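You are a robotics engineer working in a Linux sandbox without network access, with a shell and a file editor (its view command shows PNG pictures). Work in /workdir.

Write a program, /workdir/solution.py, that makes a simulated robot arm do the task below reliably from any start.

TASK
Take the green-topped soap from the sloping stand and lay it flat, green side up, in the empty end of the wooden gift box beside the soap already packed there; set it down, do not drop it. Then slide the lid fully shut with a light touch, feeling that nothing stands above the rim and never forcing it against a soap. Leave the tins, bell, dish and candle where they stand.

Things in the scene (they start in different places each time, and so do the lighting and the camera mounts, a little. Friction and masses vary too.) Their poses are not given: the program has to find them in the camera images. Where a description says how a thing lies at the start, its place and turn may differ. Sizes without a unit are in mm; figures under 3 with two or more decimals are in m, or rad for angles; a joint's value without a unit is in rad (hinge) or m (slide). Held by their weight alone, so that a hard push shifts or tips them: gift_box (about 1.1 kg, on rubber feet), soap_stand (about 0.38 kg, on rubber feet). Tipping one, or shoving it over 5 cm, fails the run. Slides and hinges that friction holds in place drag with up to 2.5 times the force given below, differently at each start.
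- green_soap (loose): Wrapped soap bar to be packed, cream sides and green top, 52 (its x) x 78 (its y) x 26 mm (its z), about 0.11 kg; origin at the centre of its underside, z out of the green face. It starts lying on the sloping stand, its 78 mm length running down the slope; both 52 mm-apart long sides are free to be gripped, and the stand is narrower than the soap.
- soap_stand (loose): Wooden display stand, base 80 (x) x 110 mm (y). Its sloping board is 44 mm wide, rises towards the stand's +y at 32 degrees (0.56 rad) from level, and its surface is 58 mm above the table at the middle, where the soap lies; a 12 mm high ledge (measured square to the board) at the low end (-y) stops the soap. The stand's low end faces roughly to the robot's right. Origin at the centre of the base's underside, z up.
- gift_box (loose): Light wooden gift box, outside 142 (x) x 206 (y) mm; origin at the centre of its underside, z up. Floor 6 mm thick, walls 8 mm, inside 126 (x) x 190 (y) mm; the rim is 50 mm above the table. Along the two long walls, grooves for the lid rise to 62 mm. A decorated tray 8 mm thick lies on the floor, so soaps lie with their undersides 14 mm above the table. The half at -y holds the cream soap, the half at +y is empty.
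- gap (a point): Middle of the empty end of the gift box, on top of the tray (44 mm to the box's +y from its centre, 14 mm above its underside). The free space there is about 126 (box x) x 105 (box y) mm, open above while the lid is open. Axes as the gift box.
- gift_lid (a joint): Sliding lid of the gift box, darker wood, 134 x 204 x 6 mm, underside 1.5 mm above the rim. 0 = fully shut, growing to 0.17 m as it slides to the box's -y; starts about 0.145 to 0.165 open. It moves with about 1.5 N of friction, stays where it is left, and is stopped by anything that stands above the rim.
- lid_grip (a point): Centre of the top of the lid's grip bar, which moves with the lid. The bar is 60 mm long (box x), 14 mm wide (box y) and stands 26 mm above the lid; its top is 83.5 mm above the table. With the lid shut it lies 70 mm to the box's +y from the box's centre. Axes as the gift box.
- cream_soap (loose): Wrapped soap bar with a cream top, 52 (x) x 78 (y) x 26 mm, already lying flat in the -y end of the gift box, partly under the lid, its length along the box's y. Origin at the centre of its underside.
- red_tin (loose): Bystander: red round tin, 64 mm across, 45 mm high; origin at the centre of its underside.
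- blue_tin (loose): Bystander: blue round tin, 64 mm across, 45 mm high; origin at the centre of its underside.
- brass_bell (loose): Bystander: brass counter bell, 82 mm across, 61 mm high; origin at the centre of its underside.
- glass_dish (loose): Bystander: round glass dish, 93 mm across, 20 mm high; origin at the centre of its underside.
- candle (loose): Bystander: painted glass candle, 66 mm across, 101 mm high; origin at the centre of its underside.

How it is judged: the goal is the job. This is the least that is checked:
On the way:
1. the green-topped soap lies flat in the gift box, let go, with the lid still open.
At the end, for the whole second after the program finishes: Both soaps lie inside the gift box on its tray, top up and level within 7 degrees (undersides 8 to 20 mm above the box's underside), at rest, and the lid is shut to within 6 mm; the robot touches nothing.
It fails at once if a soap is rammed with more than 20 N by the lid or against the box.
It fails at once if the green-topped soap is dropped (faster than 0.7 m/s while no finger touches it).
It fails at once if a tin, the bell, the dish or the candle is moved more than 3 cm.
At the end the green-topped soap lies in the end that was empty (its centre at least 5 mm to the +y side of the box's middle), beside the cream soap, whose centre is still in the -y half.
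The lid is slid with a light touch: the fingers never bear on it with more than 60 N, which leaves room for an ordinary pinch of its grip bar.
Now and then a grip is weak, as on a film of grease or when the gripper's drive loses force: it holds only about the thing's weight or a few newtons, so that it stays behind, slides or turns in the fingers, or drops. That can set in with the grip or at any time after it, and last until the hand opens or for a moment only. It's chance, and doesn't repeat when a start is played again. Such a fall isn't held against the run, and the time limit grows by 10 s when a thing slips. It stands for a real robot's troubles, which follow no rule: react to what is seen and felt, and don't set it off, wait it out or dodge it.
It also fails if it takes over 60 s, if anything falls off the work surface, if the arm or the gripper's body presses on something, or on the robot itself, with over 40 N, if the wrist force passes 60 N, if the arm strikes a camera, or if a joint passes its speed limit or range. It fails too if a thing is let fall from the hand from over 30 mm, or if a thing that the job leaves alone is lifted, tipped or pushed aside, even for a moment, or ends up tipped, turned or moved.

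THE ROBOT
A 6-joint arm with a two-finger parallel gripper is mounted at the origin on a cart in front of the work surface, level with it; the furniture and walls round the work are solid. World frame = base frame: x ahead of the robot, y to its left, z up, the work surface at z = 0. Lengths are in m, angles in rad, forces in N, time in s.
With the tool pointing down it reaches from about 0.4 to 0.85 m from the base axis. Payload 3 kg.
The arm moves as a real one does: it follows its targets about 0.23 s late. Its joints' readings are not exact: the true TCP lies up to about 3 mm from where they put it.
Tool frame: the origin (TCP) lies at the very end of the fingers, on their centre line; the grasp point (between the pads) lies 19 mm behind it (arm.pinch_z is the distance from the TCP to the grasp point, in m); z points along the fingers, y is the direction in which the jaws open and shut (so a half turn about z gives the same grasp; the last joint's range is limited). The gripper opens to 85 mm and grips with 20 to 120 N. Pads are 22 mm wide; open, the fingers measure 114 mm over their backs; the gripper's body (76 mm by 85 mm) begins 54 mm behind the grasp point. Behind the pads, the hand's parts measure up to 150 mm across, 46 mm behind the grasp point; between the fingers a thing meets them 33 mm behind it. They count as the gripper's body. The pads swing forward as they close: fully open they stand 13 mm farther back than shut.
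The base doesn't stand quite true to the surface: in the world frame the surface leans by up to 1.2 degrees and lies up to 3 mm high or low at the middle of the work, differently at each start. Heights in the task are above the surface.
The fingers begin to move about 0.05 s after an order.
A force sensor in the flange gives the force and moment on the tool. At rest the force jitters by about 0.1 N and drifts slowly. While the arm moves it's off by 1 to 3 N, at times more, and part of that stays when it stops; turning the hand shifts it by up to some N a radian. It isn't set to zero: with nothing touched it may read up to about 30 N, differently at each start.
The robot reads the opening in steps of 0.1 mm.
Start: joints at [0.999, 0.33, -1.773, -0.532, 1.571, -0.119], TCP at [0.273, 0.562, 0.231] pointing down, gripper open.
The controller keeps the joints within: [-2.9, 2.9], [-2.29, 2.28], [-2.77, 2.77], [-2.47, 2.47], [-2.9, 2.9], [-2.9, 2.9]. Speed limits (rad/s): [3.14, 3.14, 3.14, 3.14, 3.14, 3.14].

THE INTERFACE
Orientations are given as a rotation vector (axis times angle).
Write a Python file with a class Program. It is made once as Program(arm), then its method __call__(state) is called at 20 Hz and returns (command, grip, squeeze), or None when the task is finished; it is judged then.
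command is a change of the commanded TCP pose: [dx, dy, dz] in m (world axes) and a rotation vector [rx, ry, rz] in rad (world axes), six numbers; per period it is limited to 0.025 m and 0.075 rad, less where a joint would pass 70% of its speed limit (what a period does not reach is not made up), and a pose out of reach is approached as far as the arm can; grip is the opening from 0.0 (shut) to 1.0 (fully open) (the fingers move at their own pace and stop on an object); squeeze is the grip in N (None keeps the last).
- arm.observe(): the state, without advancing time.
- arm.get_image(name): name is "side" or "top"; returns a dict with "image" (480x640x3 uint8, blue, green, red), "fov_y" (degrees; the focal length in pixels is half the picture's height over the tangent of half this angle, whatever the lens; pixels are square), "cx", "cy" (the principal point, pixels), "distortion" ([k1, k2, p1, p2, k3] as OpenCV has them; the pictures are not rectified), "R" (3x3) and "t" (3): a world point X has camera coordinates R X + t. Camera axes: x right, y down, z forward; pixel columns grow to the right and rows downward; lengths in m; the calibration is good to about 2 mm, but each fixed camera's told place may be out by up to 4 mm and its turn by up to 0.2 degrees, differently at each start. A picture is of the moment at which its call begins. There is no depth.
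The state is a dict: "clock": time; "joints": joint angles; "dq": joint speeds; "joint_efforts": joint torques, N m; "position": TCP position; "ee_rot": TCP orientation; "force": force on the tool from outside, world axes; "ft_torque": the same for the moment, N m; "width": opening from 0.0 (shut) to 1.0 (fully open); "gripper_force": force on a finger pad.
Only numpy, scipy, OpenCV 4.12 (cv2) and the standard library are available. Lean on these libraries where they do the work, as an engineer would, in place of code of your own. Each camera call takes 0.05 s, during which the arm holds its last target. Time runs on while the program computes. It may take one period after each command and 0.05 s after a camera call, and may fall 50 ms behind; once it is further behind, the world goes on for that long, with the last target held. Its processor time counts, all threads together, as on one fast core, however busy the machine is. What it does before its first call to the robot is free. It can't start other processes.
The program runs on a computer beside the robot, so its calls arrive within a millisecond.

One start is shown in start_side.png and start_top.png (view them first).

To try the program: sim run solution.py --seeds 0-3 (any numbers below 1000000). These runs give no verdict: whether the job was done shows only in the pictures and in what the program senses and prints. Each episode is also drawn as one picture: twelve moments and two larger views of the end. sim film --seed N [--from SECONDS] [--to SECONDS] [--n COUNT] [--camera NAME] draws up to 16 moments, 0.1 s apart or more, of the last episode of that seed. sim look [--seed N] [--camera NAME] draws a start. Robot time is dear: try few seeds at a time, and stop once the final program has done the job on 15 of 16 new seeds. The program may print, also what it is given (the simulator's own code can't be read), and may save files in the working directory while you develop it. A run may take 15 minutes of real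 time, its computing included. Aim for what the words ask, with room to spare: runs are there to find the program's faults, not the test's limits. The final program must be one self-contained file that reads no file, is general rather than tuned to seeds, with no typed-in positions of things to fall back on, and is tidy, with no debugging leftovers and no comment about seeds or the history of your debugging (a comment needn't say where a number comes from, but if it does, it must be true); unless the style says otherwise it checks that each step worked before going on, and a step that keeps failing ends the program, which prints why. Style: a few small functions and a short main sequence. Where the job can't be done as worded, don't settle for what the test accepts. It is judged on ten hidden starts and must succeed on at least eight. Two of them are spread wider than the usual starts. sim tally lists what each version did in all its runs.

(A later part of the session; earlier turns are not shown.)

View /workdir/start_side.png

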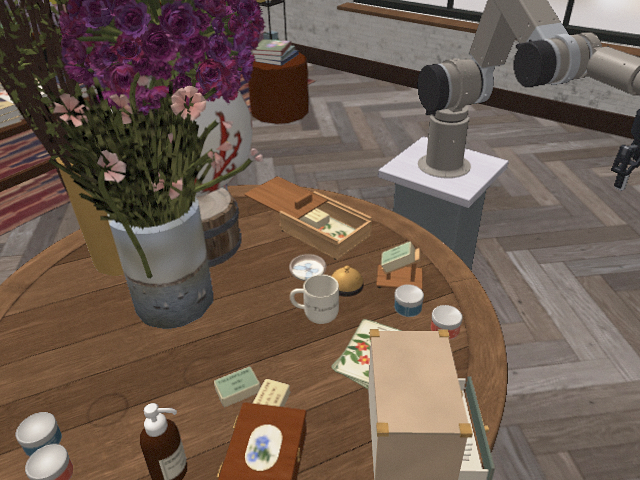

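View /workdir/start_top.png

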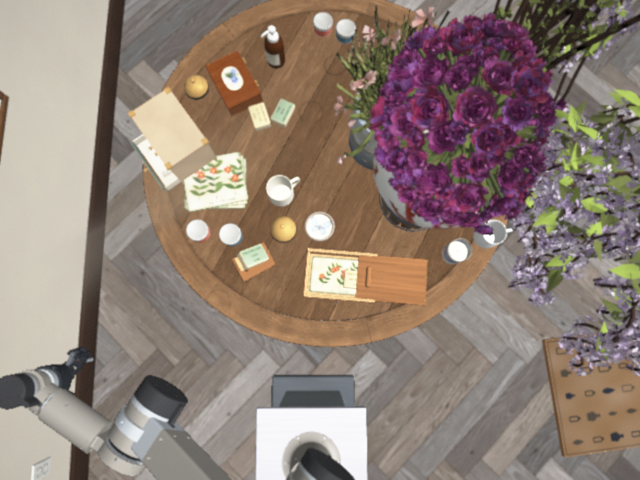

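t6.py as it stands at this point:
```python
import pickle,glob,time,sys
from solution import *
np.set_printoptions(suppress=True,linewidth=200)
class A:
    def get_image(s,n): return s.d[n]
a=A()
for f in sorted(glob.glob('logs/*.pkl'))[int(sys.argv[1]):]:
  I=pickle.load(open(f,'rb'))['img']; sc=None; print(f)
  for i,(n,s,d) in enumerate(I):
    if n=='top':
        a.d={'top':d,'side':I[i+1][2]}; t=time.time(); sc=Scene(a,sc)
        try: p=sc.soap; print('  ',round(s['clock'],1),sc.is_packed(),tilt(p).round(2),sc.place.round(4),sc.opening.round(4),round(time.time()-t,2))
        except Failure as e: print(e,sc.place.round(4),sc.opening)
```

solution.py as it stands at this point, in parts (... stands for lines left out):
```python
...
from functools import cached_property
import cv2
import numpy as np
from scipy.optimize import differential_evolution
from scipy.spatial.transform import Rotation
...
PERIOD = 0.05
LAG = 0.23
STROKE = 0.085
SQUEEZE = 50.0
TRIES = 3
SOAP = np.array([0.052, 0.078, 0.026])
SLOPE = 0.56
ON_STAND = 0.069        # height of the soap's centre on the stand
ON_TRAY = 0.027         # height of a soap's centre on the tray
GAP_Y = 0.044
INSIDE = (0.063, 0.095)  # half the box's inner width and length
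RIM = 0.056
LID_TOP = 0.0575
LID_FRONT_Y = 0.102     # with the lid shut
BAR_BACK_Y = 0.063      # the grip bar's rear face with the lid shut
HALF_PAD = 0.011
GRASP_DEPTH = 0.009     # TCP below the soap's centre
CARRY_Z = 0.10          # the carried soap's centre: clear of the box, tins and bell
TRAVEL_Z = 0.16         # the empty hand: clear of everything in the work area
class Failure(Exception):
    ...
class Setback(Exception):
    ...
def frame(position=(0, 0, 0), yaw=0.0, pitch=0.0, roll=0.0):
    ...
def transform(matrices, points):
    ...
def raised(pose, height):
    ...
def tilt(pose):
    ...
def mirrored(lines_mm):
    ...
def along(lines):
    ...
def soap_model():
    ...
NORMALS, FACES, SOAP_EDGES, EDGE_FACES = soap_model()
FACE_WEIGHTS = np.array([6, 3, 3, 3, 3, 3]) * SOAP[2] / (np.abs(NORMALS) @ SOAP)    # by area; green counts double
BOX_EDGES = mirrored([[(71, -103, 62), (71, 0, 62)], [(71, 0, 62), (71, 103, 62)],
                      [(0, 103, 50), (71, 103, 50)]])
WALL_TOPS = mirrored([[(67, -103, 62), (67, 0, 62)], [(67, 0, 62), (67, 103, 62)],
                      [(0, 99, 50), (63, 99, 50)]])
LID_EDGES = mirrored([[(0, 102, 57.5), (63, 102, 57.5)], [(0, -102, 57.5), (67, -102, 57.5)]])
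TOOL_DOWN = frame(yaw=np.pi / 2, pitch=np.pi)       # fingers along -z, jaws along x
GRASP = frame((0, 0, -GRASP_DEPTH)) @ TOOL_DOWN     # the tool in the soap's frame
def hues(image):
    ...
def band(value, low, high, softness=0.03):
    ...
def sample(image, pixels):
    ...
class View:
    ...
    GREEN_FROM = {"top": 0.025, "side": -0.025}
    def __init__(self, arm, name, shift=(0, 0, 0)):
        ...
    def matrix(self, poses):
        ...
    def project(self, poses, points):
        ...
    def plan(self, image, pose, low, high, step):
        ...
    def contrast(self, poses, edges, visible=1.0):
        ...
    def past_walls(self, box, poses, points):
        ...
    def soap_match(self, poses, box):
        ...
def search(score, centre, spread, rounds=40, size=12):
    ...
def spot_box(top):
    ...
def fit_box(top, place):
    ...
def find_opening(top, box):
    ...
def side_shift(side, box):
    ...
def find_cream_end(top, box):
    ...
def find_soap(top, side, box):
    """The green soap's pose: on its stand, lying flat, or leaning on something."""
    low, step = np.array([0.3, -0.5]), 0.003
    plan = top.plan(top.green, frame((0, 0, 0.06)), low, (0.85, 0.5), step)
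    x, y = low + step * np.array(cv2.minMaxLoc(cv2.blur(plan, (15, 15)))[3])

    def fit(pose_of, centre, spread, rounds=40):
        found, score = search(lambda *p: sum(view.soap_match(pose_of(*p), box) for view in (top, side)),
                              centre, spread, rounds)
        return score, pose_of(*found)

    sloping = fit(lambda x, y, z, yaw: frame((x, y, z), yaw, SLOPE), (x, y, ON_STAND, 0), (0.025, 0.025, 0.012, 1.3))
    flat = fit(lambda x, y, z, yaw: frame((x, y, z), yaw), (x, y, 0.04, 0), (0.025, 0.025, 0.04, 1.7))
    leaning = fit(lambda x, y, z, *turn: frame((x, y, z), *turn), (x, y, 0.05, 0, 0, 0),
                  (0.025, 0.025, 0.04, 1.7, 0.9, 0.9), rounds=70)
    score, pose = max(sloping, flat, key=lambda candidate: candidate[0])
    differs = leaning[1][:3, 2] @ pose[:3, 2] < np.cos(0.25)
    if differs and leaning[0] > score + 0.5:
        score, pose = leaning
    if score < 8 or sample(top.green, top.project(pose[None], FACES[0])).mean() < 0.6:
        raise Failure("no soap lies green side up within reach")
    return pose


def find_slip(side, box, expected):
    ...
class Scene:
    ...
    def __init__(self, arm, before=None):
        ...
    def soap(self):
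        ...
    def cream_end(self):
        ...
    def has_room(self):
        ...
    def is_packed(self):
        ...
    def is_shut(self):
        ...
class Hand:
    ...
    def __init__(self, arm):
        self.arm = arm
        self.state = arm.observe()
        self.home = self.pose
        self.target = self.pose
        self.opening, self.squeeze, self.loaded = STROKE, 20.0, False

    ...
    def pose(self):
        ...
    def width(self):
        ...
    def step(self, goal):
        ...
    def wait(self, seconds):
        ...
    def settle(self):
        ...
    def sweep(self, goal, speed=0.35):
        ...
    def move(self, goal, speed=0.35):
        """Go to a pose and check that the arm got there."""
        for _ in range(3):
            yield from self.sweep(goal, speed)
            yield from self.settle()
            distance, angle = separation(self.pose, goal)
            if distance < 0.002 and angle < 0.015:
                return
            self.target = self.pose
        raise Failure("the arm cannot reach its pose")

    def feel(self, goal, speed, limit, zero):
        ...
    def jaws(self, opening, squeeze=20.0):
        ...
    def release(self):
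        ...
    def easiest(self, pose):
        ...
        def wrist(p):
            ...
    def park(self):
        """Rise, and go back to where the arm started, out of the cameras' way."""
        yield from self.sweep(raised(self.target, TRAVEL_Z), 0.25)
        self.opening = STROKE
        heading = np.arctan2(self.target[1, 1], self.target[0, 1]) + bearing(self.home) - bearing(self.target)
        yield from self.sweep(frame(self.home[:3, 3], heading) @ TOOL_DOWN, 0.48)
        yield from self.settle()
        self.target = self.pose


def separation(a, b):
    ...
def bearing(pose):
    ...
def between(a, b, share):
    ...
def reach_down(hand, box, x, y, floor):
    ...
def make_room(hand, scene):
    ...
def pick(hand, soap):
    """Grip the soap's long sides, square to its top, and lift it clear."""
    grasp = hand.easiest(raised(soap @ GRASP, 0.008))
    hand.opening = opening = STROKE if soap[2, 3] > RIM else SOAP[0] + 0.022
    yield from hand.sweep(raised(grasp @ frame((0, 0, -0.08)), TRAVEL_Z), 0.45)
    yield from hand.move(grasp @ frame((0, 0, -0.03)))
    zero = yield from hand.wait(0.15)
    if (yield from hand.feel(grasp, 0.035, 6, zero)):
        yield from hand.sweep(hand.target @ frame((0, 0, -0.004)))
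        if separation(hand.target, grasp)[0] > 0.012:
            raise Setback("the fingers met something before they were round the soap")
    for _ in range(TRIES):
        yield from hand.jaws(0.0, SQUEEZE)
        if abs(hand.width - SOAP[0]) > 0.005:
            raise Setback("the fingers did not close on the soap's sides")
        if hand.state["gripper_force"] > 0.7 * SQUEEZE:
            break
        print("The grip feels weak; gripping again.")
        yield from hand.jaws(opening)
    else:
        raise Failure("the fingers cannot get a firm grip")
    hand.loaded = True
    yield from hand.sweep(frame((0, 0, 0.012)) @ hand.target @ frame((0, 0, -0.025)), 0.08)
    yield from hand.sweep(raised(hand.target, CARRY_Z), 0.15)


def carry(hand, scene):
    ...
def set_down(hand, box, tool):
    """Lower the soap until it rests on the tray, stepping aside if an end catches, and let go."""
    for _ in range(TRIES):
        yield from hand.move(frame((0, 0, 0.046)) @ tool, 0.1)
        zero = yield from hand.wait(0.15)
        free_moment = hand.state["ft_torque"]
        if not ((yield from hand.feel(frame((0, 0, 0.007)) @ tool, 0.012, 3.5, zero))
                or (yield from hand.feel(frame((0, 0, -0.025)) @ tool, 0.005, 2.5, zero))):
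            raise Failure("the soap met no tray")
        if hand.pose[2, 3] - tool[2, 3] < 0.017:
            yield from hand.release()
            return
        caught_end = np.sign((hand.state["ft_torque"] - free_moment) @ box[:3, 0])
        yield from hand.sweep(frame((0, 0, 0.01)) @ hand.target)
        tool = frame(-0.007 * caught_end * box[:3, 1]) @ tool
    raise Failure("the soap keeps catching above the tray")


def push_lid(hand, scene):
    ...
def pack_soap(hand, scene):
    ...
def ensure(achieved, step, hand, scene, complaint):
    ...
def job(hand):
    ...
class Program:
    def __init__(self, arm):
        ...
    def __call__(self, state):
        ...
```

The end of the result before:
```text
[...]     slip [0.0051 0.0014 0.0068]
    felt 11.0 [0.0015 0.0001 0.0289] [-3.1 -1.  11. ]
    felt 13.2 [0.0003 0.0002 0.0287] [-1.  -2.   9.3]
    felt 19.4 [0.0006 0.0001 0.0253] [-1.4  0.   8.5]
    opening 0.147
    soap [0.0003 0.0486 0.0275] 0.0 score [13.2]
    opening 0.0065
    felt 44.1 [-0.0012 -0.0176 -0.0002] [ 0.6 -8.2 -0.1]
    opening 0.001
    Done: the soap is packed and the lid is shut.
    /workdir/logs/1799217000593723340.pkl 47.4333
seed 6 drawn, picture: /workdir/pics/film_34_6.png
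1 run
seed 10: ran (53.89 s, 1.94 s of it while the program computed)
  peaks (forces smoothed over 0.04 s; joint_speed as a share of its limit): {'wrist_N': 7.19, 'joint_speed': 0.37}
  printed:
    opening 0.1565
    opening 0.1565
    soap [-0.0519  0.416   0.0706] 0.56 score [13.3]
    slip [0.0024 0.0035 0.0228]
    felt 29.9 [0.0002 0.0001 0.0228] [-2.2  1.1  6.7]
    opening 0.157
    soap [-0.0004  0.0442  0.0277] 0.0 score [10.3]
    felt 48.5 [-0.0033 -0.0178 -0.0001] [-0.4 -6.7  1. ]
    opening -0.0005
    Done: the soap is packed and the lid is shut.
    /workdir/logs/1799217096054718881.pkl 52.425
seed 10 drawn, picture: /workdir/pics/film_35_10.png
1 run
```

```bash
cd /workdir; python3 - <<'E'
import pickle,glob,numpy as np
np.set_printoptions(suppress=True,linewidth=200,precision=3)
L=pickle.load(open('logs/1799216833628556455.pkl','rb'))['st']
for s,r in L[-210::5]: print('%.2f'%s['clock'],s['position'],s['joints'],r[0] if r else r,s['force'].round(1))
E
```

View /workdir/pics/film_32_9.png

```text
14.41 [0.477 0.163 0.174] [ 0.182  0.151 -2.259 -0.85   1.569  0.514] [-0.01   0.02   0.003  0.     0.     0.039] [-5.1 -5.4 -6.7]
14.66 [0.432 0.248 0.183] [ 0.372  0.113 -2.255 -0.797  1.569  0.534] [-0.01   0.021  0.003  0.     0.     0.042] [-6.6 -5.3 -6. ]
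14.91 [0.384 0.349 0.202] [ 0.595  0.119 -2.171 -0.728  1.569  0.555] [-0.009  0.018  0.003 -0.     0.     0.036] [-5.  -4.9 -5.4]
15.16 [0.336 0.445 0.218] [ 0.792  0.185 -2.028 -0.65   1.569  0.56 ] [-0.006  0.012  0.002 -0.     0.     0.023] [-4.5 -5.3 -5.8]
15.41 [0.298 0.518 0.229] [ 0.925  0.264 -1.879 -0.581  1.569  0.552] [-0.001  0.003  0.    -0.     0.     0.006] [-5.6 -3.9 -6.4]
15.66 [0.279 0.553 0.234] [ 0.985  0.312 -1.795 -0.543  1.569  0.539] [0. 0. 0. 0. 0. 0.] [-4.6 -3.1 -5.8]
15.91 [0.274 0.561 0.232] [ 0.997  0.326 -1.777 -0.535  1.569  0.534] [0. 0. 0. 0. 0. 0.] [-4.7 -4.6 -6. ]
16.95 [0.274 0.562 0.231] [ 0.999  0.33  -1.774 -0.534  1.569  0.532] [ 0.003 -0.006 -0.001 -0.     0.    -0.012] [-5.6 -4.4 -5.8]
17.20 [0.278 0.549 0.226] [ 0.981  0.315 -1.808 -0.546  1.57   0.533] [ 0.007 -0.013 -0.002 -0.     0.    -0.026] [-6.3 -2.7 -5.8]
17.45 [0.304 0.501 0.22 ] [ 0.899  0.253 -1.919 -0.596  1.57   0.549] [ 0.009 -0.018 -0.003  0.     0.    -0.036] [-5.5 -3.6 -4.6]
17.70 [0.344 0.424 0.208] [ 0.753  0.177 -2.064 -0.665  1.57   0.558] [ 0.01  -0.02  -0.003  0.     0.    -0.04 ] [-5.3 -4.5 -5.9]
17.95 [0.393 0.331 0.194] [ 0.556  0.126 -2.187 -0.737  1.57   0.556] [ 0.009 -0.018 -0.003  0.     0.    -0.036] [-5.4 -3.2 -5.9]
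18.20 [0.44  0.239 0.182] [ 0.349  0.121 -2.249 -0.8    1.57   0.535] [ 0.007 -0.013 -0.002  0.     0.    -0.026] [-6.6 -4.6 -4.9]
18.45 [0.477 0.162 0.171] [ 0.181  0.158 -2.257 -0.845  1.57   0.52 ] [ 0.003 -0.006 -0.001  0.     0.    -0.012] [-6.9 -5.5 -5.4]
18.70 [0.496 0.116 0.161] [ 0.083  0.198 -2.246 -0.867  1.571  0.515] [ 0.     0.    -0.007  0.     0.     0.   ] [-6.1 -4.6 -6.5]
18.95 [0.509 0.102 0.148] [ 0.054  0.257 -2.243 -0.937  1.572  0.513] [ 0.     0.    -0.017  0.     0.     0.   ] [-6.  -3.8 -3.5]
19.20 [0.512 0.1   0.084] [ 0.05   0.462 -2.283 -1.18   1.572  0.513] [0. 0. 0. 0. 0. 0.] [-7.7 -4.3 -6.1]
19.45 [0.51  0.1   0.046] [ 0.05   0.589 -2.294 -1.318  1.572  0.513] [0. 0. 0. 0. 0. 0.] [-6.7 -3.9 -4.6]
19.70 [0.508 0.099 0.039] [ 0.049  0.61  -2.3   -1.341  1.572  0.513] [0. 0. 0. 0. 0. 0.] [-6.6 -4.1 -5.6]
19.95 [0.507 0.099 0.038] [ 0.049  0.613 -2.301 -1.344  1.572  0.512] [ 0.     0.    -0.002  0.     0.     0.   ] [-6.7 -4.7 -6.1]
20.20 [0.507 0.099 0.035] [ 0.048  0.622 -2.302 -1.352  1.572  0.512] [ 0.     0.    -0.002  0.     0.     0.   ] [-6.7 -4.  -5.6]
20.45 [0.506 0.099 0.027] [ 0.048  0.65  -2.302 -1.378  1.572  0.512] [ 0.     0.    -0.002  0.     0.     0.   ] [-6.8 -4.6 -4.9]
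20.70 [0.504 0.099 0.018] [ 0.048  0.681 -2.302 -1.407  1.572  0.512] [ 0.     0.    -0.002  0.     0.     0.   ] [-5.8 -4.1 -5.3]
20.95 [0.505 0.099 0.01 ] [ 0.048  0.711 -2.297 -1.434  1.572  0.512] [0. 0. 0. 0. 0. 0.] [-6.9 -4.8 -5.6]
21.20 [0.506 0.099 0.008] [ 0.048  0.721 -2.294 -1.443  1.572  0.512] [0. 0. 0. 0. 0. 0.] [-8.3 -4.5 -4.4]
21.45 [0.507 0.099 0.008] [ 0.049  0.722 -2.293 -1.445  1.572  0.512] [0. 0. 0. 0. 0. 0.] [-6.3 -4.3  0.7]
21.70 [0.507 0.099 0.008] [ 0.049  0.722 -2.293 -1.445  1.572  0.512] [0.    0.    0.003 0.    0.    0.   ] [-5.7 -4.3  1.4]
21.95 [0.508 0.099 0.016] [ 0.049  0.694 -2.293 -1.418  1.572  0.512] [0.    0.    0.004 0.    0.    0.   ] [-6.9 -4.4 -7.5]
22.20 [0.508 0.099 0.034] [ 0.049  0.63  -2.298 -1.359  1.572  0.512] [0. 0. 0. 0. 0. 0.] [-6.8 -4.4 -6.3]
22.45 [0.507 0.099 0.044] [ 0.048  0.59  -2.302 -1.321  1.572  0.512] [0.    0.    0.007 0.    0.    0.   ] [-6.1 -4.2 -7.2]
22.70 [0.506 0.099 0.064] [ 0.049  0.517 -2.302 -1.246  1.572  0.512] [0.    0.    0.004 0.    0.    0.   ] [-7.1 -5.  -7.7]
22.95 [0.502 0.099 0.088] [ 0.049  0.426 -2.3   -1.147  1.572  0.512] [-0.    -0.002 -0.    -0.     0.    -0.01 ] [-7.  -3.4 -7.3]
23.20 [0.505 0.093 0.098] [ 0.038  0.398 -2.296 -1.122  1.572  0.52 ] [-0.001 -0.007 -0.    -0.     0.    -0.027] [-7.5 -4.2 -7.6]
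23.45 [0.501 0.07  0.098] [-0.009  0.385 -2.319 -1.129  1.572  0.572] [-0.002 -0.01  -0.    -0.     0.    -0.039] [-7.3 -3.7 -6.6]
23.70 [0.493 0.029 0.097] [-0.092  0.371 -2.36  -1.157  1.572  0.654] [-0.002 -0.011 -0.    -0.     0.    -0.043] [-7.5 -3.1 -7.1]
23.95 [ 0.483 -0.021  0.095] [-0.198  0.361 -2.395 -1.183  1.572  0.753] [-0.002 -0.01  -0.    -0.     0.    -0.039] [-7.2 -3.5 -7.7]
24.20 [ 0.473 -0.071  0.093] [-0.305  0.36  -2.414 -1.201  1.572  0.849] [-0.001 -0.007 -0.    -0.     0.    -0.027] [-7.8 -3.  -7.1]
24.45 [ 0.465 -0.111  0.094] [-0.39   0.36  -2.418 -1.21   1.572  0.927] [-0.    -0.002 -0.    -0.     0.    -0.01 ] [-7.4 -2.9 -7.2]
24.70 [ 0.459 -0.132  0.092] [-0.436  0.366 -2.418 -1.214  1.572  0.97 ] [0. 0. 0. 0. 0. 0.] [-8.4 -2.7 -6.6]
24.95 [ 0.458 -0.136  0.09 ] [-0.446  0.37  -2.418 -1.215  1.572  0.98 ] [ 0. -0.  0. -0. -0. -0.] [-9.  -2.3 -6.7]
25.20 [ 0.457 -0.137  0.09 ] [-0.448  0.371 -2.418 -1.216  1.572  0.982] [0. 0. 0. 0. 0. 0.] [-8.6 -2.1 -6.6]
25.45 [ 0.459 -0.139  0.091] [-0.449  0.372 -2.413 -1.216  1.572  0.984] [ 0. -0.  0. -0. -0. -0.] [-8.2 -3.3 -6.6]
```

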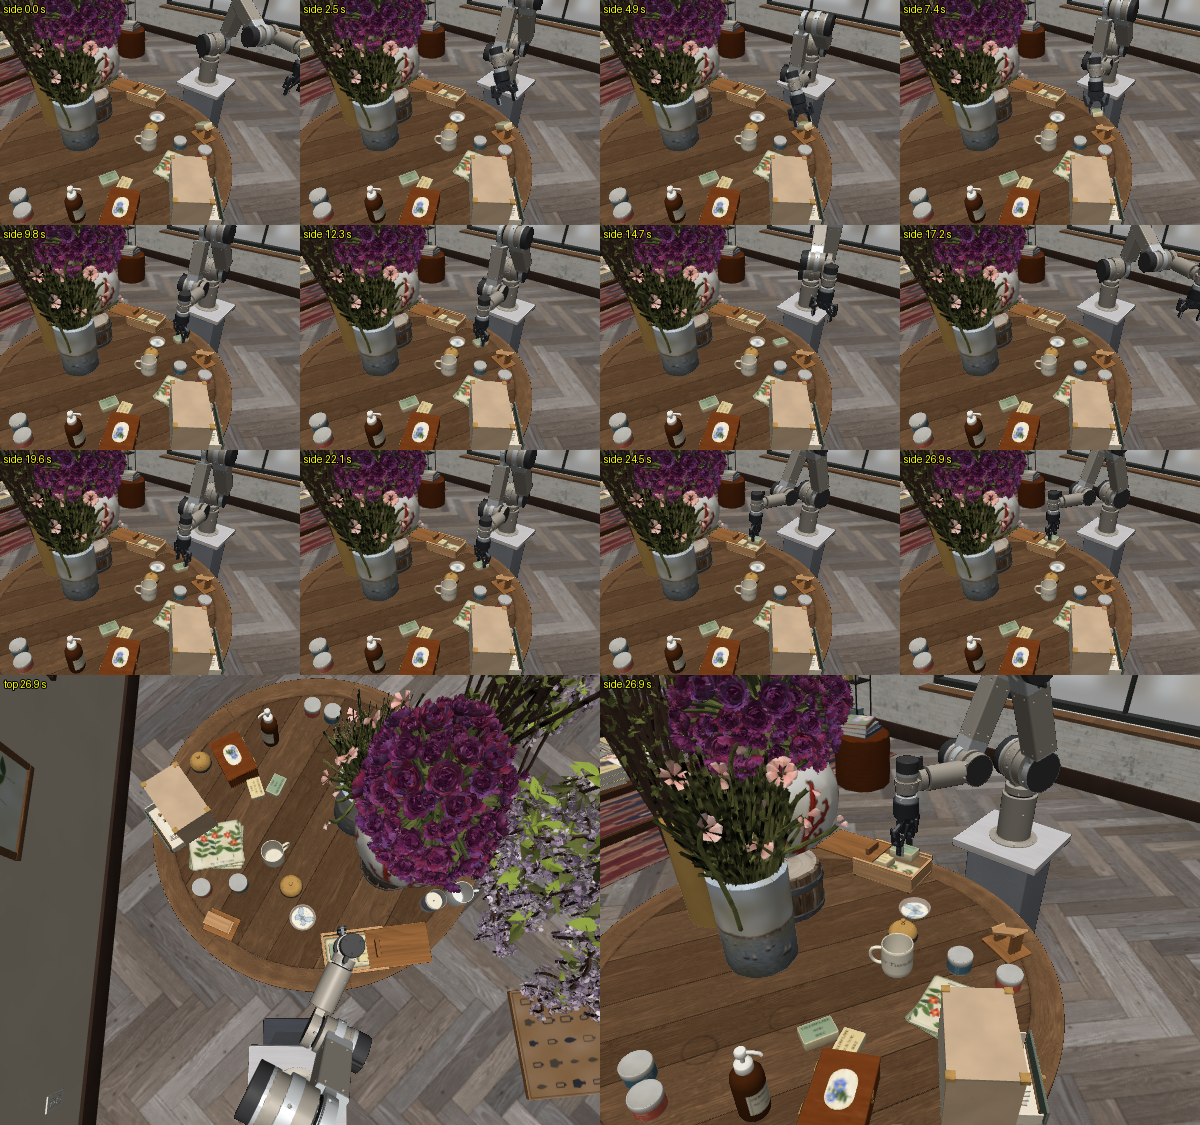

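```bash
cd /workdir; python3 - <<'E'
s=open('solution.py').read()
s=s.replace('''        for _ in range(3):
            yield from self.sweep(goal, speed)''','''        for _ in range(TRIES):
            yield from self.sweep(goal, speed)''')
s=s.replace("distance < 0.002 and angle < 0.015","distance < 0.006 and angle < 0.04")
s=s.replace("            self.target = self.pose\n","            self.target = self.pose     # the controller dropped part of the motion\n")
s=s.replace('''        yield from self.sweep(frame(self.home[:3, 3], heading) @ TOOL_DOWN, 0.48)
        yield from self.settle()
        self.target = self.pose
''','''        yield from self.move(frame(self.home[:3, 3], heading) @ TOOL_DOWN, 0.48)
''')
s=s.replace("tool, 0.012, 3.5, zero","tool, 0.01, 3, zero").replace("score < 8 or","score < 7 or")
open('solution.py','w').write(s)
E
python3 t6.py 0 | grep -v logs | grep -v "True\|0.56 "; cat solution.py
```

```text
no soap lies green side up within reach [ 0.5415 -0.0992 -0.1075] 0.0545
no soap lies green side up within reach [0.4953 0.009  0.045 ] -0.0005000000000000039
no soap lies green side up within reach [ 0.4405 -0.0843 -0.2114] -4.336808689942018e-18
no soap lies green side up within reach [ 0.5413 -0.0988 -0.1105] -4.336808689942018e-18
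no soap lies green side up within reach [ 0.5884 -0.0425 -0.1875] 0.0004999999999999952
   16.1 False 0.0 [ 0.4649 -0.1812  0.1401] 0.1465 1.4
   15.0 False 0.41 [0.4951 0.0093 0.0419] 0.154 1.37
no soap lies green side up within reach [0.4951 0.0086 0.0449] -4.336808689942018e-18
no soap lies green side up within reach [ 0.5595 -0.0064 -0.0575] 0.006499999999999994
no soap lies green side up within reach [ 0.5596 -0.0064 -0.0601] 0.0009999999999999948
no soap lies green side up within reach [ 0.5121 -0.2015 -0.1784] -0.0005000000000000039
"""Pack the green-topped soap into the gift box and slide the lid shut.

Poses are 4x4 matrices, lengths are in m. A soap's frame is at its centre, z out of its top.
Things are found by fitting their known shapes to both cameras; every contact is made by feel.
Robot steps are generators that yield one command per control period.
"""
from functools import cached_property

import cv2
import numpy as np
from scipy.optimize import differential_evolution
from scipy.spatial.transform import Rotation

cv2.setNumThreads(1)

PERIOD = 0.05
LAG = 0.23
STROKE = 0.085
SQUEEZE = 50.0
TRIES = 3

SOAP = np.array([0.052, 0.078, 0.026])
SLOPE = 0.56
ON_STAND = 0.069        # height of the soap's centre on the stand
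ON_TRAY = 0.027         # height of a soap's centre on the tray
GAP_Y = 0.044
INSIDE = (0.063, 0.095)  # half the box's inner width and length
RIM = 0.056
LID_TOP = 0.0575
LID_FRONT_Y = 0.102     # with the lid shut
BAR_BACK_Y = 0.063      # the grip bar's rear face with the lid shut
HALF_PAD = 0.011
GRASP_DEPTH = 0.009     # TCP below the soap's centre
CARRY_Z = 0.10          # the carried soap's centre: clear of the box, tins and bell
TRAVEL_Z = 0.16         # the empty hand: clear of everything in the work area


class Failure(Exception):
    """The job cannot go on."""


class Setback(Exception):
    """A step went wrong; look again and retry."""


# ---------------------------------------------------------------- shapes

def frame(position=(0, 0, 0), yaw=0.0, pitch=0.0, roll=0.0):
    """Pose, or stack of poses, turned about z, then the new x, then the new y."""
    *position, yaw, pitch, roll = np.broadcast_arrays(*position, yaw, pitch, roll)
    pose = np.tile(np.eye(4), yaw.shape + (1, 1))
    pose[..., :3, :3] = Rotation.from_euler("ZXY", np.stack([yaw, pitch, roll], -1)).as_matrix()
    pose[..., :3, 3] = np.stack(position, -1)
    return pose


def transform(matrices, points):
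    """The points under each of a stack of 3x4 matrices."""
    moved = points.reshape(-1, 3) @ matrices[:, :, :3].transpose(0, 2, 1) + matrices[:, None, :, 3]
    return moved.reshape(-1, *points.shape)


def raised(pose, height):
    """The same pose, at least this high."""
    return frame((0, 0, max(height - pose[2, 3], 0))) @ pose


def tilt(pose):
    return np.arccos(np.clip(pose[2, 2], -1, 1))


def mirrored(lines_mm):
    lines = np.array(lines_mm) / 1000
    return np.concatenate([lines, lines * [-1, 1, 1]])


def along(lines):
    share = np.linspace(0.08, 0.92, 8)[:, None]
    return lines[:, :1] * (1 - share) + lines[:, 1:] * share


def soap_model():
    """Face normals (the top first), points on each face, edges, and the two faces at each edge."""
    normals = np.concatenate([np.eye(3)[::-1], -np.eye(3)])
    grid = np.mgrid[-3:4, -3:4].reshape(2, -1).T / 3.5
    faces = [n + grid @ np.eye(3)[n == 0] for n in normals]
    pairs = [(i, j) for i in range(6) for j in range(i) if normals[i] @ normals[j] == 0]
    edges = [[a + b + end * np.cross(a, b) for end in (-1, 1)] for a, b in normals[pairs]]
    half = SOAP / 2 - 0.001     # the edges are rounded
    return normals, faces * half, edges * half, np.array(pairs)


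NORMALS, FACES, SOAP_EDGES, EDGE_FACES = soap_model()
FACE_WEIGHTS = np.array([6, 3, 3, 3, 3, 3]) * SOAP[2] / (np.abs(NORMALS) @ SOAP)    # by area; green counts double
BOX_EDGES = mirrored([[(71, -103, 62), (71, 0, 62)], [(71, 0, 62), (71, 103, 62)],
                      [(0, 103, 50), (71, 103, 50)]])
WALL_TOPS = mirrored([[(67, -103, 62), (67, 0, 62)], [(67, 0, 62), (67, 103, 62)],
                      [(0, 99, 50), (63, 99, 50)]])
LID_EDGES = mirrored([[(0, 102, 57.5), (63, 102, 57.5)], [(0, -102, 57.5), (67, -102, 57.5)]])
TOOL_DOWN = frame(yaw=np.pi / 2, pitch=np.pi)       # fingers along -z, jaws along x
GRASP = frame((0, 0, -GRASP_DEPTH)) @ TOOL_DOWN     # the tool in the soap's frame


# ---------------------------------------------------------------- vision

def hues(image):
    """Greenness and yellowness, both independent of brightness."""
    blue, green, red = cv2.split(image)
    return (green - red) / (green + 20), (green - blue) / (green + 20)


def band(value, low, high, softness=0.03):
    return (np.minimum(value - low, high - value) / softness + 0.5).clip(0, 1)


def sample(image, pixels):
    flat = np.ascontiguousarray(pixels.reshape(len(pixels), -1, 2), np.float32)
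    return cv2.remap(image, flat, None, cv2.INTER_LINEAR).reshape(pixels.shape[:-1] + image.shape[2:])


class View:
    """One undistorted picture with its camera, and where it shows the soap's two colours."""

    GREEN_FROM = {"top": 0.025, "side": -0.025}

    def __init__(self, arm, name, shift=(0, 0, 0)):
        shot = arm.get_image(name)
        focal = shot["image"].shape[0] / 2 / np.tan(np.radians(shot["fov_y"]) / 2)
        lens = np.array([[focal, 0, shot["cx"]], [0, focal, shot["cy"]], [0, 0, 1]])
        self.image = cv2.undistort(shot["image"].astype(np.float32), lens, np.asarray(shot["distortion"]))
        self.rays = lens @ shot["R"]
        self.eye = -shot["R"].T @ shot["t"] + shift
        greenness, yellowness = hues(self.image)
        lit = band(self.image[..., 1], 45, 300, 10)
        green = lit * band(greenness, self.GREEN_FROM[name], 0.2) * band(yellowness, 0.09, 0.27)
        cream = lit * band(greenness, -0.19, self.GREEN_FROM[name]) * band(yellowness, 0.11, 0.29)
        finger = (self.image[..., 1] < 130) & (yellowness < 0.09)       # dark grey: the soap may be behind it
        self.green = cv2.medianBlur(green, 3)
        self.green_odds, self.cream_odds = (np.where(finger, 0, 2 * colour - 1) for colour in (self.green, cream))

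    def matrix(self, poses):
        return self.rays @ (poses[..., :3, :] - np.c_[np.zeros((3, 3)), self.eye])

    def project(self, poses, points):
        """Pixels of the points for each of a stack of poses."""
        seen = transform(self.matrix(poses), points)
        return (seen[..., :2] / seen[..., 2:]).astype(np.float32)

    def plan(self, image, pose, low, high, step):
        """The image laid on the pose's xy plane: columns along x, rows along y."""
        grid = np.array([[step, 0, low[0]], [0, step, low[1]], [0, 0, 0], [0, 0, 1]])
        size = np.round(np.subtract(high, low) / step).astype(int)
        return cv2.warpPerspective(image, self.matrix(pose) @ grid, size,
                                   flags=cv2.INTER_LINEAR | cv2.WARP_INVERSE_MAP)

    def contrast(self, poses, edges, visible=1.0):
        """How strongly the colour changes across each edge, for each pose."""
        pixels = self.project(poses, along(edges))
        run = pixels[:, :, -1:] - pixels[:, :, :1]
        across = run[..., ::-1] * np.float32([0.8, -0.8]) / (np.linalg.norm(run, axis=-1, keepdims=True) + 1e-6)
        a, b = sample(self.image, pixels + across), sample(self.image, pixels - across)
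        step = (a - b) / (a + b + 30).mean(-1, keepdims=True) * np.expand_dims(visible, -1)
        return np.sqrt(np.linalg.norm(step.mean(2), axis=-1))

    def past_walls(self, box, poses, points):
        """Which points the box's walls do not hide, for each pose."""
        to_box = np.linalg.inv(box)
        eye = (to_box @ np.r_[self.eye, 1])[:3]
        start = transform((to_box @ poses)[:, :3], points)
        at_rim = start + (eye - start) * ((RIM - start[..., 2:]) / eye[2]).clip(0)
        inside = [(np.abs(p[..., 0]) < INSIDE[0]) & (np.abs(p[..., 1]) < INSIDE[1]) for p in (start, at_rim)]
        return inside[0] == inside[1]

    def soap_match(self, poses, box):
        """How well the green soap's edges and colours fit the picture, for each pose."""
        eye = np.einsum("pji,pj->pi", poses[:, :3, :3], self.eye - poses[:, :3, 3])
        facing = (eye @ NORMALS.T / np.linalg.norm(eye, axis=1, keepdims=True)).clip(0)
        edges = self.contrast(poses, SOAP_EDGES, self.past_walls(box, poses, along(SOAP_EDGES)))
        edges = edges.clip(0, 0.4) * (8 * facing[:, EDGE_FACES].max(-1)).clip(0, 1)
        pixels = self.project(poses, FACES)
        colours = sample(self.cream_odds, pixels)
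        colours[:, 0] = sample(self.green_odds, pixels[:, 0])
        colours *= self.past_walls(box, poses, FACES)
        return edges.sum(1) + (colours.mean(2) * facing * FACE_WEIGHTS).sum(1)


def search(score, centre, spread, rounds=40, size=12):
    """The parameters within centre +- spread that score highest, and their score."""
    bounds = np.c_[np.subtract(centre, spread), np.add(centre, spread)]
    found = differential_evolution(lambda p: -score(*p), bounds, popsize=size, maxiter=rounds, tol=0,
                                   vectorized=True, updating="deferred", polish=False, seed=0)
    return found.x, -found.fun


def spot_box(top):
    """Rough x, y and yaw of the open box, from matching a sketch of it over the arm's reach."""
    step, corner, low, high = 0.004, np.array([-0.088, -0.18]), (-0.4, -0.5), (0.4, 0.5)
    sketch = np.full((76, 44, 3), (70, 95, 130), np.float32)
    for x, y0, y1, colour in [(0.070, -0.103, 0.103, (150, 205, 240)),      # walls
                              (0.055, -0.090, 0.088, (225, 245, 245)),      # tray
                              (0.066, -0.200, -0.053, (85, 140, 205))]:     # lid
        cv2.rectangle(sketch, *np.round(([(-x, y0), (x, y1)] - corner) / step).astype(int), colour, -1)
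    matches = []
    for yaw in np.radians(np.arange(-60, 61, 4)):
        plane = frame((0.55, 0, 0.05), yaw)
        match = cv2.matchTemplate(top.plan(top.image, plane, low, high, step), sketch, cv2.TM_CCOEFF_NORMED)
        _, quality, _, at = cv2.minMaxLoc(match)
        x, y = (plane @ [*(np.array(at) * step + low - corner), 0, 1])[:2]
        matches.append((quality, x, y, yaw))
    quality, *place = max(matches)
    if quality < 0.65:
        raise Failure("the open gift box is not in view")
    return place


def fit_box(top, place):
    """Exact x, y and yaw of the box near a rough place."""
    return search(lambda x, y, yaw: top.contrast(frame((x, y, 0), yaw), BOX_EDGES).sum(1),
                  place, (0.01, 0.01, 0.07), rounds=30, size=20)[0]


def find_opening(top, box):
    """How far the lid is open: roughly from where its red-brown ends, exactly from its edges."""
    step = 0.001
    strip = top.plan(top.image, box @ frame((0, 0, LID_TOP)), (-0.055, -0.095), (0.055, LID_FRONT_Y), step)
    greenness = np.median(hues(strip)[0], axis=1)
    uncovered = greenness > 0.6 * np.median(greenness[:20])
    rough = step * (len(uncovered) - uncovered.argmax()) if uncovered.any() else 0.0
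    openings = rough + np.arange(-0.005, 0.007, 0.0005)
    return openings[top.contrast(box @ frame((0, -openings, 0)), LID_EDGES).sum(1).argmax()]


def side_shift(side, box):
    """The shift of the side camera that makes it see the box's bright wall tops where the top one does."""
    grey = cv2.cvtColor(side.image, cv2.COLOR_BGR2GRAY)
    ridges = cv2.GaussianBlur(grey, (0, 0), 0.8) - cv2.GaussianBlur(grey, (0, 0), 2.5)
    offset, _ = search(lambda x, y: sample(ridges, side.project(frame((x, y, 0)) @ box, along(WALL_TOPS))).mean((1, 2)),
                       (0, 0), (0.03, 0.03), rounds=25, size=40)
    return -np.r_[offset, 0]


def find_cream_end(top, box):
    """The cream soap's middle across the box and its reach towards the empty end, as box x and y."""
    low, step = np.array([-0.05, -0.07]), 0.001
    greenness, yellowness = hues(top.plan(top.image, box @ frame((0, 0, 0.04)), low, (0.05, 0.08), step))
    tray = np.percentile(yellowness[np.abs(greenness) < 0.04], 20)
    mask = (yellowness > tray + 0.035) & (greenness > -0.09) & (greenness < 0.012)
    mask = cv2.morphologyEx(mask.astype(np.uint8), cv2.MORPH_OPEN,
                            cv2.getStructuringElement(cv2.MORPH_ELLIPSE, (19, 19)), borderValue=0)
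    count, _, stats, centres = cv2.connectedComponentsWithStats(mask)
    if count == 1:
        return np.array([0, low[1]])
    blob = 1 + stats[1:, cv2.CC_STAT_AREA].argmax()
    return low + step * np.array([centres[blob, 0], stats[blob, cv2.CC_STAT_TOP] + stats[blob, cv2.CC_STAT_HEIGHT]])


def find_soap(top, side, box):
    """The green soap's pose: on its stand, lying flat, or leaning on something."""
    low, step = np.array([0.3, -0.5]), 0.003
    plan = top.plan(top.green, frame((0, 0, 0.06)), low, (0.85, 0.5), step)
    x, y = low + step * np.array(cv2.minMaxLoc(cv2.blur(plan, (15, 15)))[3])

    def fit(pose_of, centre, spread, rounds=40):
        found, score = search(lambda *p: sum(view.soap_match(pose_of(*p), box) for view in (top, side)),
                              centre, spread, rounds)
        return score, pose_of(*found)

    sloping = fit(lambda x, y, z, yaw: frame((x, y, z), yaw, SLOPE), (x, y, ON_STAND, 0), (0.025, 0.025, 0.012, 1.3))
    flat = fit(lambda x, y, z, yaw: frame((x, y, z), yaw), (x, y, 0.04, 0), (0.025, 0.025, 0.04, 1.7))
    leaning = fit(lambda x, y, z, *turn: frame((x, y, z), *turn), (x, y, 0.05, 0, 0, 0),
                  (0.025, 0.025, 0.04, 1.7, 0.9, 0.9), rounds=70)
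    score, pose = max(sloping, flat, key=lambda candidate: candidate[0])
    differs = leaning[1][:3, 2] @ pose[:3, 2] < np.cos(0.25)
    if differs and leaning[0] > score + 0.5:
        score, pose = leaning
    if score < 7 or sample(top.green, top.project(pose[None], FACES[0])).mean() < 0.6:
        raise Failure("no soap lies green side up within reach")
    return pose


def find_slip(side, box, expected):
    """How far the held soap has slid (y, z) and turned between the pads from its expected pose."""
    return search(lambda y, z, pitch: side.soap_match(expected @ frame((0, y, z), 0, pitch), box),
                  (0, -0.005, 0), (0.035, 0.025, 1.3), size=40)[0]


class Scene:
    """What both cameras show while the arm is out of their way."""

    def __init__(self, arm, before=None):
        self.top, self.side = View(arm, "top"), View(arm, "side")
        self.place = fit_box(self.top, before.place if before else spot_box(self.top))
        self.box = frame((*self.place[:2], 0), self.place[2])
        self.opening = find_opening(self.top, self.box)
        self.shift = before.shift if before else side_shift(self.side, self.box)
        self.side.eye += self.shift

    @cached_property
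    def soap(self):
        return find_soap(self.top, self.side, self.box)

    @cached_property
    def cream_end(self):
        return find_cream_end(self.top, self.box)

    def has_room(self):
        return self.cream_end[1] < 0.002

    def is_packed(self):
        """Whether the green soap lies flat on the tray in the end that was empty."""
        local = np.linalg.inv(self.box) @ self.soap
        x, y, z = local[:3, 3]
        return abs(x) < 0.045 and 0.012 < y < 0.075 and abs(z - ON_TRAY) < 0.011 and tilt(local) < 0.1

    def is_shut(self):
        return self.opening < 0.0035


# ---------------------------------------------------------------- motion

class Hand:
    """Smooth, force-watched moves of the tool."""

    def __init__(self, arm):
        self.arm = arm
        self.state = arm.observe()
        self.home = self.pose
        self.target = self.pose
        self.opening, self.squeeze, self.loaded = STROKE, 20.0, False

    @property
    def pose(self):
        pose = frame(self.state["position"])
        pose[:3, :3] = Rotation.from_rotvec(self.state["ee_rot"]).as_matrix()
        return pose

    @property
    def width(self):
        return self.state["width"] * STROKE

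    def step(self, goal):
        """Aim at a pose for one period, as far as one period allows."""
        shift = goal[:3, 3] - self.target[:3, 3]
        turn = Rotation.from_matrix(goal[:3, :3] @ self.target[:3, :3].T).as_rotvec()
        share = 1 / max(1, np.linalg.norm(shift) / 0.025, np.linalg.norm(turn) / 0.075)
        self.target = between(self.target, goal, share)
        self.state = yield share * np.r_[shift, turn], self.opening / STROKE, self.squeeze
        if self.loaded and self.width < SOAP[0] - 0.008:
            self.loaded = False
            raise Setback("the soap slipped out of the fingers")

    def wait(self, seconds):
        """Hold still; returns the mean force felt."""
        forces = []
        for _ in range(round(seconds / PERIOD)):
            yield from self.step(self.target)
            forces.append(self.state["force"])
        return np.mean(forces, axis=0)

    def settle(self):
        for _ in range(20):
            yield from self.step(self.target)
            if np.abs(self.state["dq"]).max() < 0.015:
                break

    def sweep(self, goal, speed=0.35):
        """Lead the target smoothly to a pose, without waiting for the arm to catch up."""
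        start = self.target
        distance, angle = 2 * np.array(separation(start, between(start, goal, 0.5)))
        seconds = max(1.57 * distance / speed, 1.57 * angle / 1.3, 1.3 * np.sqrt(distance), 0.2)
        for phase in np.linspace(0, np.pi, int(seconds / PERIOD) + 2)[1:]:
            yield from self.step(between(start, goal, (1 - np.cos(phase)) / 2))

    def move(self, goal, speed=0.35):
        """Go to a pose and check that the arm got there."""
        for _ in range(TRIES):
            yield from self.sweep(goal, speed)
            yield from self.settle()
            distance, angle = separation(self.pose, goal)
            if distance < 0.006 and angle < 0.04:
                return
            self.target = self.pose     # the controller dropped part of the motion
        raise Failure("the arm cannot reach its pose")

    def feel(self, goal, speed, limit, zero):
        """Creep to a pose; stop and return True as soon as the way is resisted by more than the limit."""
        start = self.target
        way = goal[:3, 3] - start[:3, 3]
        length = np.linalg.norm(way)
        steps = length / speed / PERIOD
        for count in range(1, int(steps + LAG / PERIOD) + 2):
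            yield from self.step(between(start, goal, min(count / steps, 1)))
            force = self.state["force"] - zero
            if -force @ way / length > limit or np.linalg.norm(force) > 2 * limit:
                yield from self.step(self.pose)
                return True
        return False

    def jaws(self, opening, squeeze=20.0):
        """Open or close the fingers and wait until they stop."""
        self.opening, self.squeeze = opening, squeeze
        for _ in range(12):
            before = self.width
            yield from self.wait(0.15)
            if abs(self.width - before) < 0.0003:
                break

    def release(self):
        """Open just enough to let go of a soap; fingers that are shut or already open stay as they are."""
        self.loaded = False
        if self.opening == 0 and self.width > 0.01:
            yield from self.jaws(min(self.width + 0.016, STROKE))

    def easiest(self, pose):
        """The pose or its half turn about the fingers, whichever suits the last joint."""
        def wrist(p):
            return np.angle(complex(*p[:2, 0]) / complex(*p[:2, 3]))

        return min(pose, pose @ frame(yaw=np.pi),
                   key=lambda p: abs(wrist(p)) + abs(wrist(p) - wrist(self.target)))

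    def park(self):
        """Rise, and go back to where the arm started, out of the cameras' way."""
        yield from self.sweep(raised(self.target, TRAVEL_Z), 0.25)
        self.opening = STROKE
        heading = np.arctan2(self.target[1, 1], self.target[0, 1]) + bearing(self.home) - bearing(self.target)
        yield from self.move(frame(self.home[:3, 3], heading) @ TOOL_DOWN, 0.48)


def separation(a, b):
    return np.linalg.norm(b[:3, 3] - a[:3, 3]), Rotation.from_matrix(b[:3, :3] @ a[:3, :3].T).magnitude()


def bearing(pose):
    return np.arctan2(pose[1, 3], pose[0, 3])


def between(a, b, share):
    """A pose on the line from a to b; the hand turns the way that is shortest for the wrist, not for the world."""
    swing = np.array([0, 0, bearing(b) - bearing(a)])
    turn = Rotation.from_rotvec(-swing) * Rotation.from_matrix(b[:3, :3] @ a[:3, :3].T)
    pose = frame(a[:3, 3] + share * (b[:3, 3] - a[:3, 3]))
    pose[:3, :3] = (Rotation.from_rotvec(share * swing) * turn ** share).as_matrix() @ a[:3, :3]
    return pose


# ---------------------------------------------------------------- the steps of the job

def reach_down(hand, box, x, y, floor):
    """Lower shut fingers to just above a surface, given in the box's frame; returns the force felt at rest."""
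    hand.opening = 0.0
    spot = hand.easiest(box @ frame((x, y, floor + 0.011)) @ TOOL_DOWN)
    yield from hand.sweep(raised(spot, TRAVEL_Z), 0.48)
    yield from hand.move(frame((0, 0, 0.027)) @ spot)
    zero = yield from hand.wait(0.15)
    if (yield from hand.feel(spot, 0.02, 3.5, zero)):
        if hand.pose[2, 3] > spot[2, 3] + 0.006:
            raise Setback("the fingers met something on their way down")
        yield from hand.move(frame((0, 0, 0.008)) @ hand.target)
    return (yield from hand.wait(0.15))


def make_room(hand, scene):
    """Nudge the cream soap back into its own half."""
    box, (x, y) = scene.box, scene.cream_end
    run_up = 0.015
    zero = yield from reach_down(hand, box, x, y + HALF_PAD + run_up, ON_TRAY - SOAP[2] / 2)
    push = -box[:3, 1] * (run_up + y + 0.017)
    yield from hand.feel(frame(push) @ hand.target, 0.02, 3.5, zero)
    yield from hand.sweep(frame(box[:3, 1] * 0.008) @ hand.target)


def pick(hand, soap):
    """Grip the soap's long sides, square to its top, and lift it clear."""
    grasp = hand.easiest(raised(soap @ GRASP, 0.008))
    hand.opening = opening = STROKE if soap[2, 3] > RIM else SOAP[0] + 0.022
    yield from hand.sweep(raised(grasp @ frame((0, 0, -0.08)), TRAVEL_Z), 0.45)
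    yield from hand.move(grasp @ frame((0, 0, -0.03)))
    zero = yield from hand.wait(0.15)
    if (yield from hand.feel(grasp, 0.035, 6, zero)):
        yield from hand.sweep(hand.target @ frame((0, 0, -0.004)))
        if separation(hand.target, grasp)[0] > 0.012:
            raise Setback("the fingers met something before they were round the soap")
    for _ in range(TRIES):
        yield from hand.jaws(0.0, SQUEEZE)
        if abs(hand.width - SOAP[0]) > 0.005:
            raise Setback("the fingers did not close on the soap's sides")
        if hand.state["gripper_force"] > 0.7 * SQUEEZE:
            break
        print("The grip feels weak; gripping again.")
        yield from hand.jaws(opening)
    else:
        raise Failure("the fingers cannot get a firm grip")
    hand.loaded = True
    yield from hand.sweep(frame((0, 0, 0.012)) @ hand.target @ frame((0, 0, -0.025)), 0.08)
    yield from hand.sweep(raised(hand.target, CARRY_Z), 0.15)


def carry(hand, scene):
    """Bring the soap over the gap; returns the tool pose that rests it on the tray, allowing for any slip."""
    gap_y = np.clip((scene.cream_end[1] + INSIDE[1]) / 2, GAP_Y - 0.002, GAP_Y + 0.004)
    rest = scene.box @ frame((0, gap_y, ON_TRAY))
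    tool = hand.easiest(rest @ GRASP)
    grip = np.linalg.inv(rest) @ tool
    yield from hand.move(frame((0, 0, CARRY_Z - ON_TRAY)) @ tool, 0.22)
    y, z, pitch = find_slip(View(hand.arm, "side", scene.shift), scene.box, hand.pose @ np.linalg.inv(grip))
    y, z, pitch = y * (abs(y) > 0.012), min(z, 0), pitch * (abs(pitch) > 0.2)    # less is measuring error
    levelled = np.clip(pitch, -0.45, 0.45)      # any more and the hand would meet the box
    droop = SOAP[1] / 2 * abs(np.sin(pitch - levelled))
    return rest @ frame((0, 0, droop)) @ np.linalg.inv(frame((0, y, z), 0, levelled)) @ grip


def set_down(hand, box, tool):
    """Lower the soap until it rests on the tray, stepping aside if an end catches, and let go."""
    for _ in range(TRIES):
        yield from hand.move(frame((0, 0, 0.046)) @ tool, 0.1)
        zero = yield from hand.wait(0.15)
        free_moment = hand.state["ft_torque"]
        if not ((yield from hand.feel(frame((0, 0, 0.007)) @ tool, 0.01, 3, zero))
                or (yield from hand.feel(frame((0, 0, -0.025)) @ tool, 0.005, 2.5, zero))):
            raise Failure("the soap met no tray")
        if hand.pose[2, 3] - tool[2, 3] < 0.017:
            yield from hand.release()
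            return
        caught_end = np.sign((hand.state["ft_torque"] - free_moment) @ box[:3, 0])
        yield from hand.sweep(frame((0, 0, 0.01)) @ hand.target)
        tool = frame(-0.007 * caught_end * box[:3, 1]) @ tool
    raise Failure("the soap keeps catching above the tray")


def push_lid(hand, scene):
    """Push the grip bar from behind with shut fingers, stopping at the first firm resistance."""
    run_up, last_bit = 0.02, 0.015
    ahead = scene.box[:3, 1]
    zero = yield from reach_down(hand, scene.box, 0, BAR_BACK_Y - scene.opening - HALF_PAD - run_up, LID_TOP)
    shut = frame(ahead * (run_up + scene.opening)) @ hand.target
    if (yield from hand.feel(frame(-ahead * last_bit) @ shut, 0.03, 8, zero)):
        print("The lid meets something; backing off.")
    else:
        yield from hand.feel(frame(ahead * last_bit) @ shut, 0.008, 7, zero)
    yield from hand.sweep(frame(-ahead * 0.008) @ hand.target)


def pack_soap(hand, scene):
    yield from pick(hand, scene.soap)
    tool = yield from carry(hand, scene)
    yield from set_down(hand, scene.box, tool)


def ensure(achieved, step, hand, scene, complaint):
    """Do a step and look again until the cameras show that its aim is achieved; returns the last look."""
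    for _ in range(TRIES):
        if achieved(scene):
            break
        try:
            yield from step(hand, scene)
        except Setback as setback:
            print(f"Setback: {setback}.")
            yield from hand.release()
        yield from hand.park()
        scene = Scene(hand.arm, scene)
    if not achieved(scene):
        raise Failure(complaint)
    return scene


def job(hand):
    scene = Scene(hand.arm)
    scene = yield from ensure(Scene.has_room, make_room, hand, scene, "the cream soap stays in the way")
    scene = yield from ensure(Scene.is_packed, pack_soap, hand, scene, "the soap is not flat in the box")
    yield from ensure(Scene.is_shut, push_lid, hand, scene, "the lid does not shut with a light touch")
    print("Done: the soap is packed and the lid is shut.")


class Program:
    def __init__(self, arm):
        self.arm = arm
        self.steps = None

    def __call__(self, state):
        try:
            if self.steps is None:
                self.steps = job(Hand(self.arm))
                return next(self.steps)
            return self.steps.send(state)
        except Failure as failure:
            print(f"Stopped: {failure}.")
        except StopIteration:
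            pass
        return None
```

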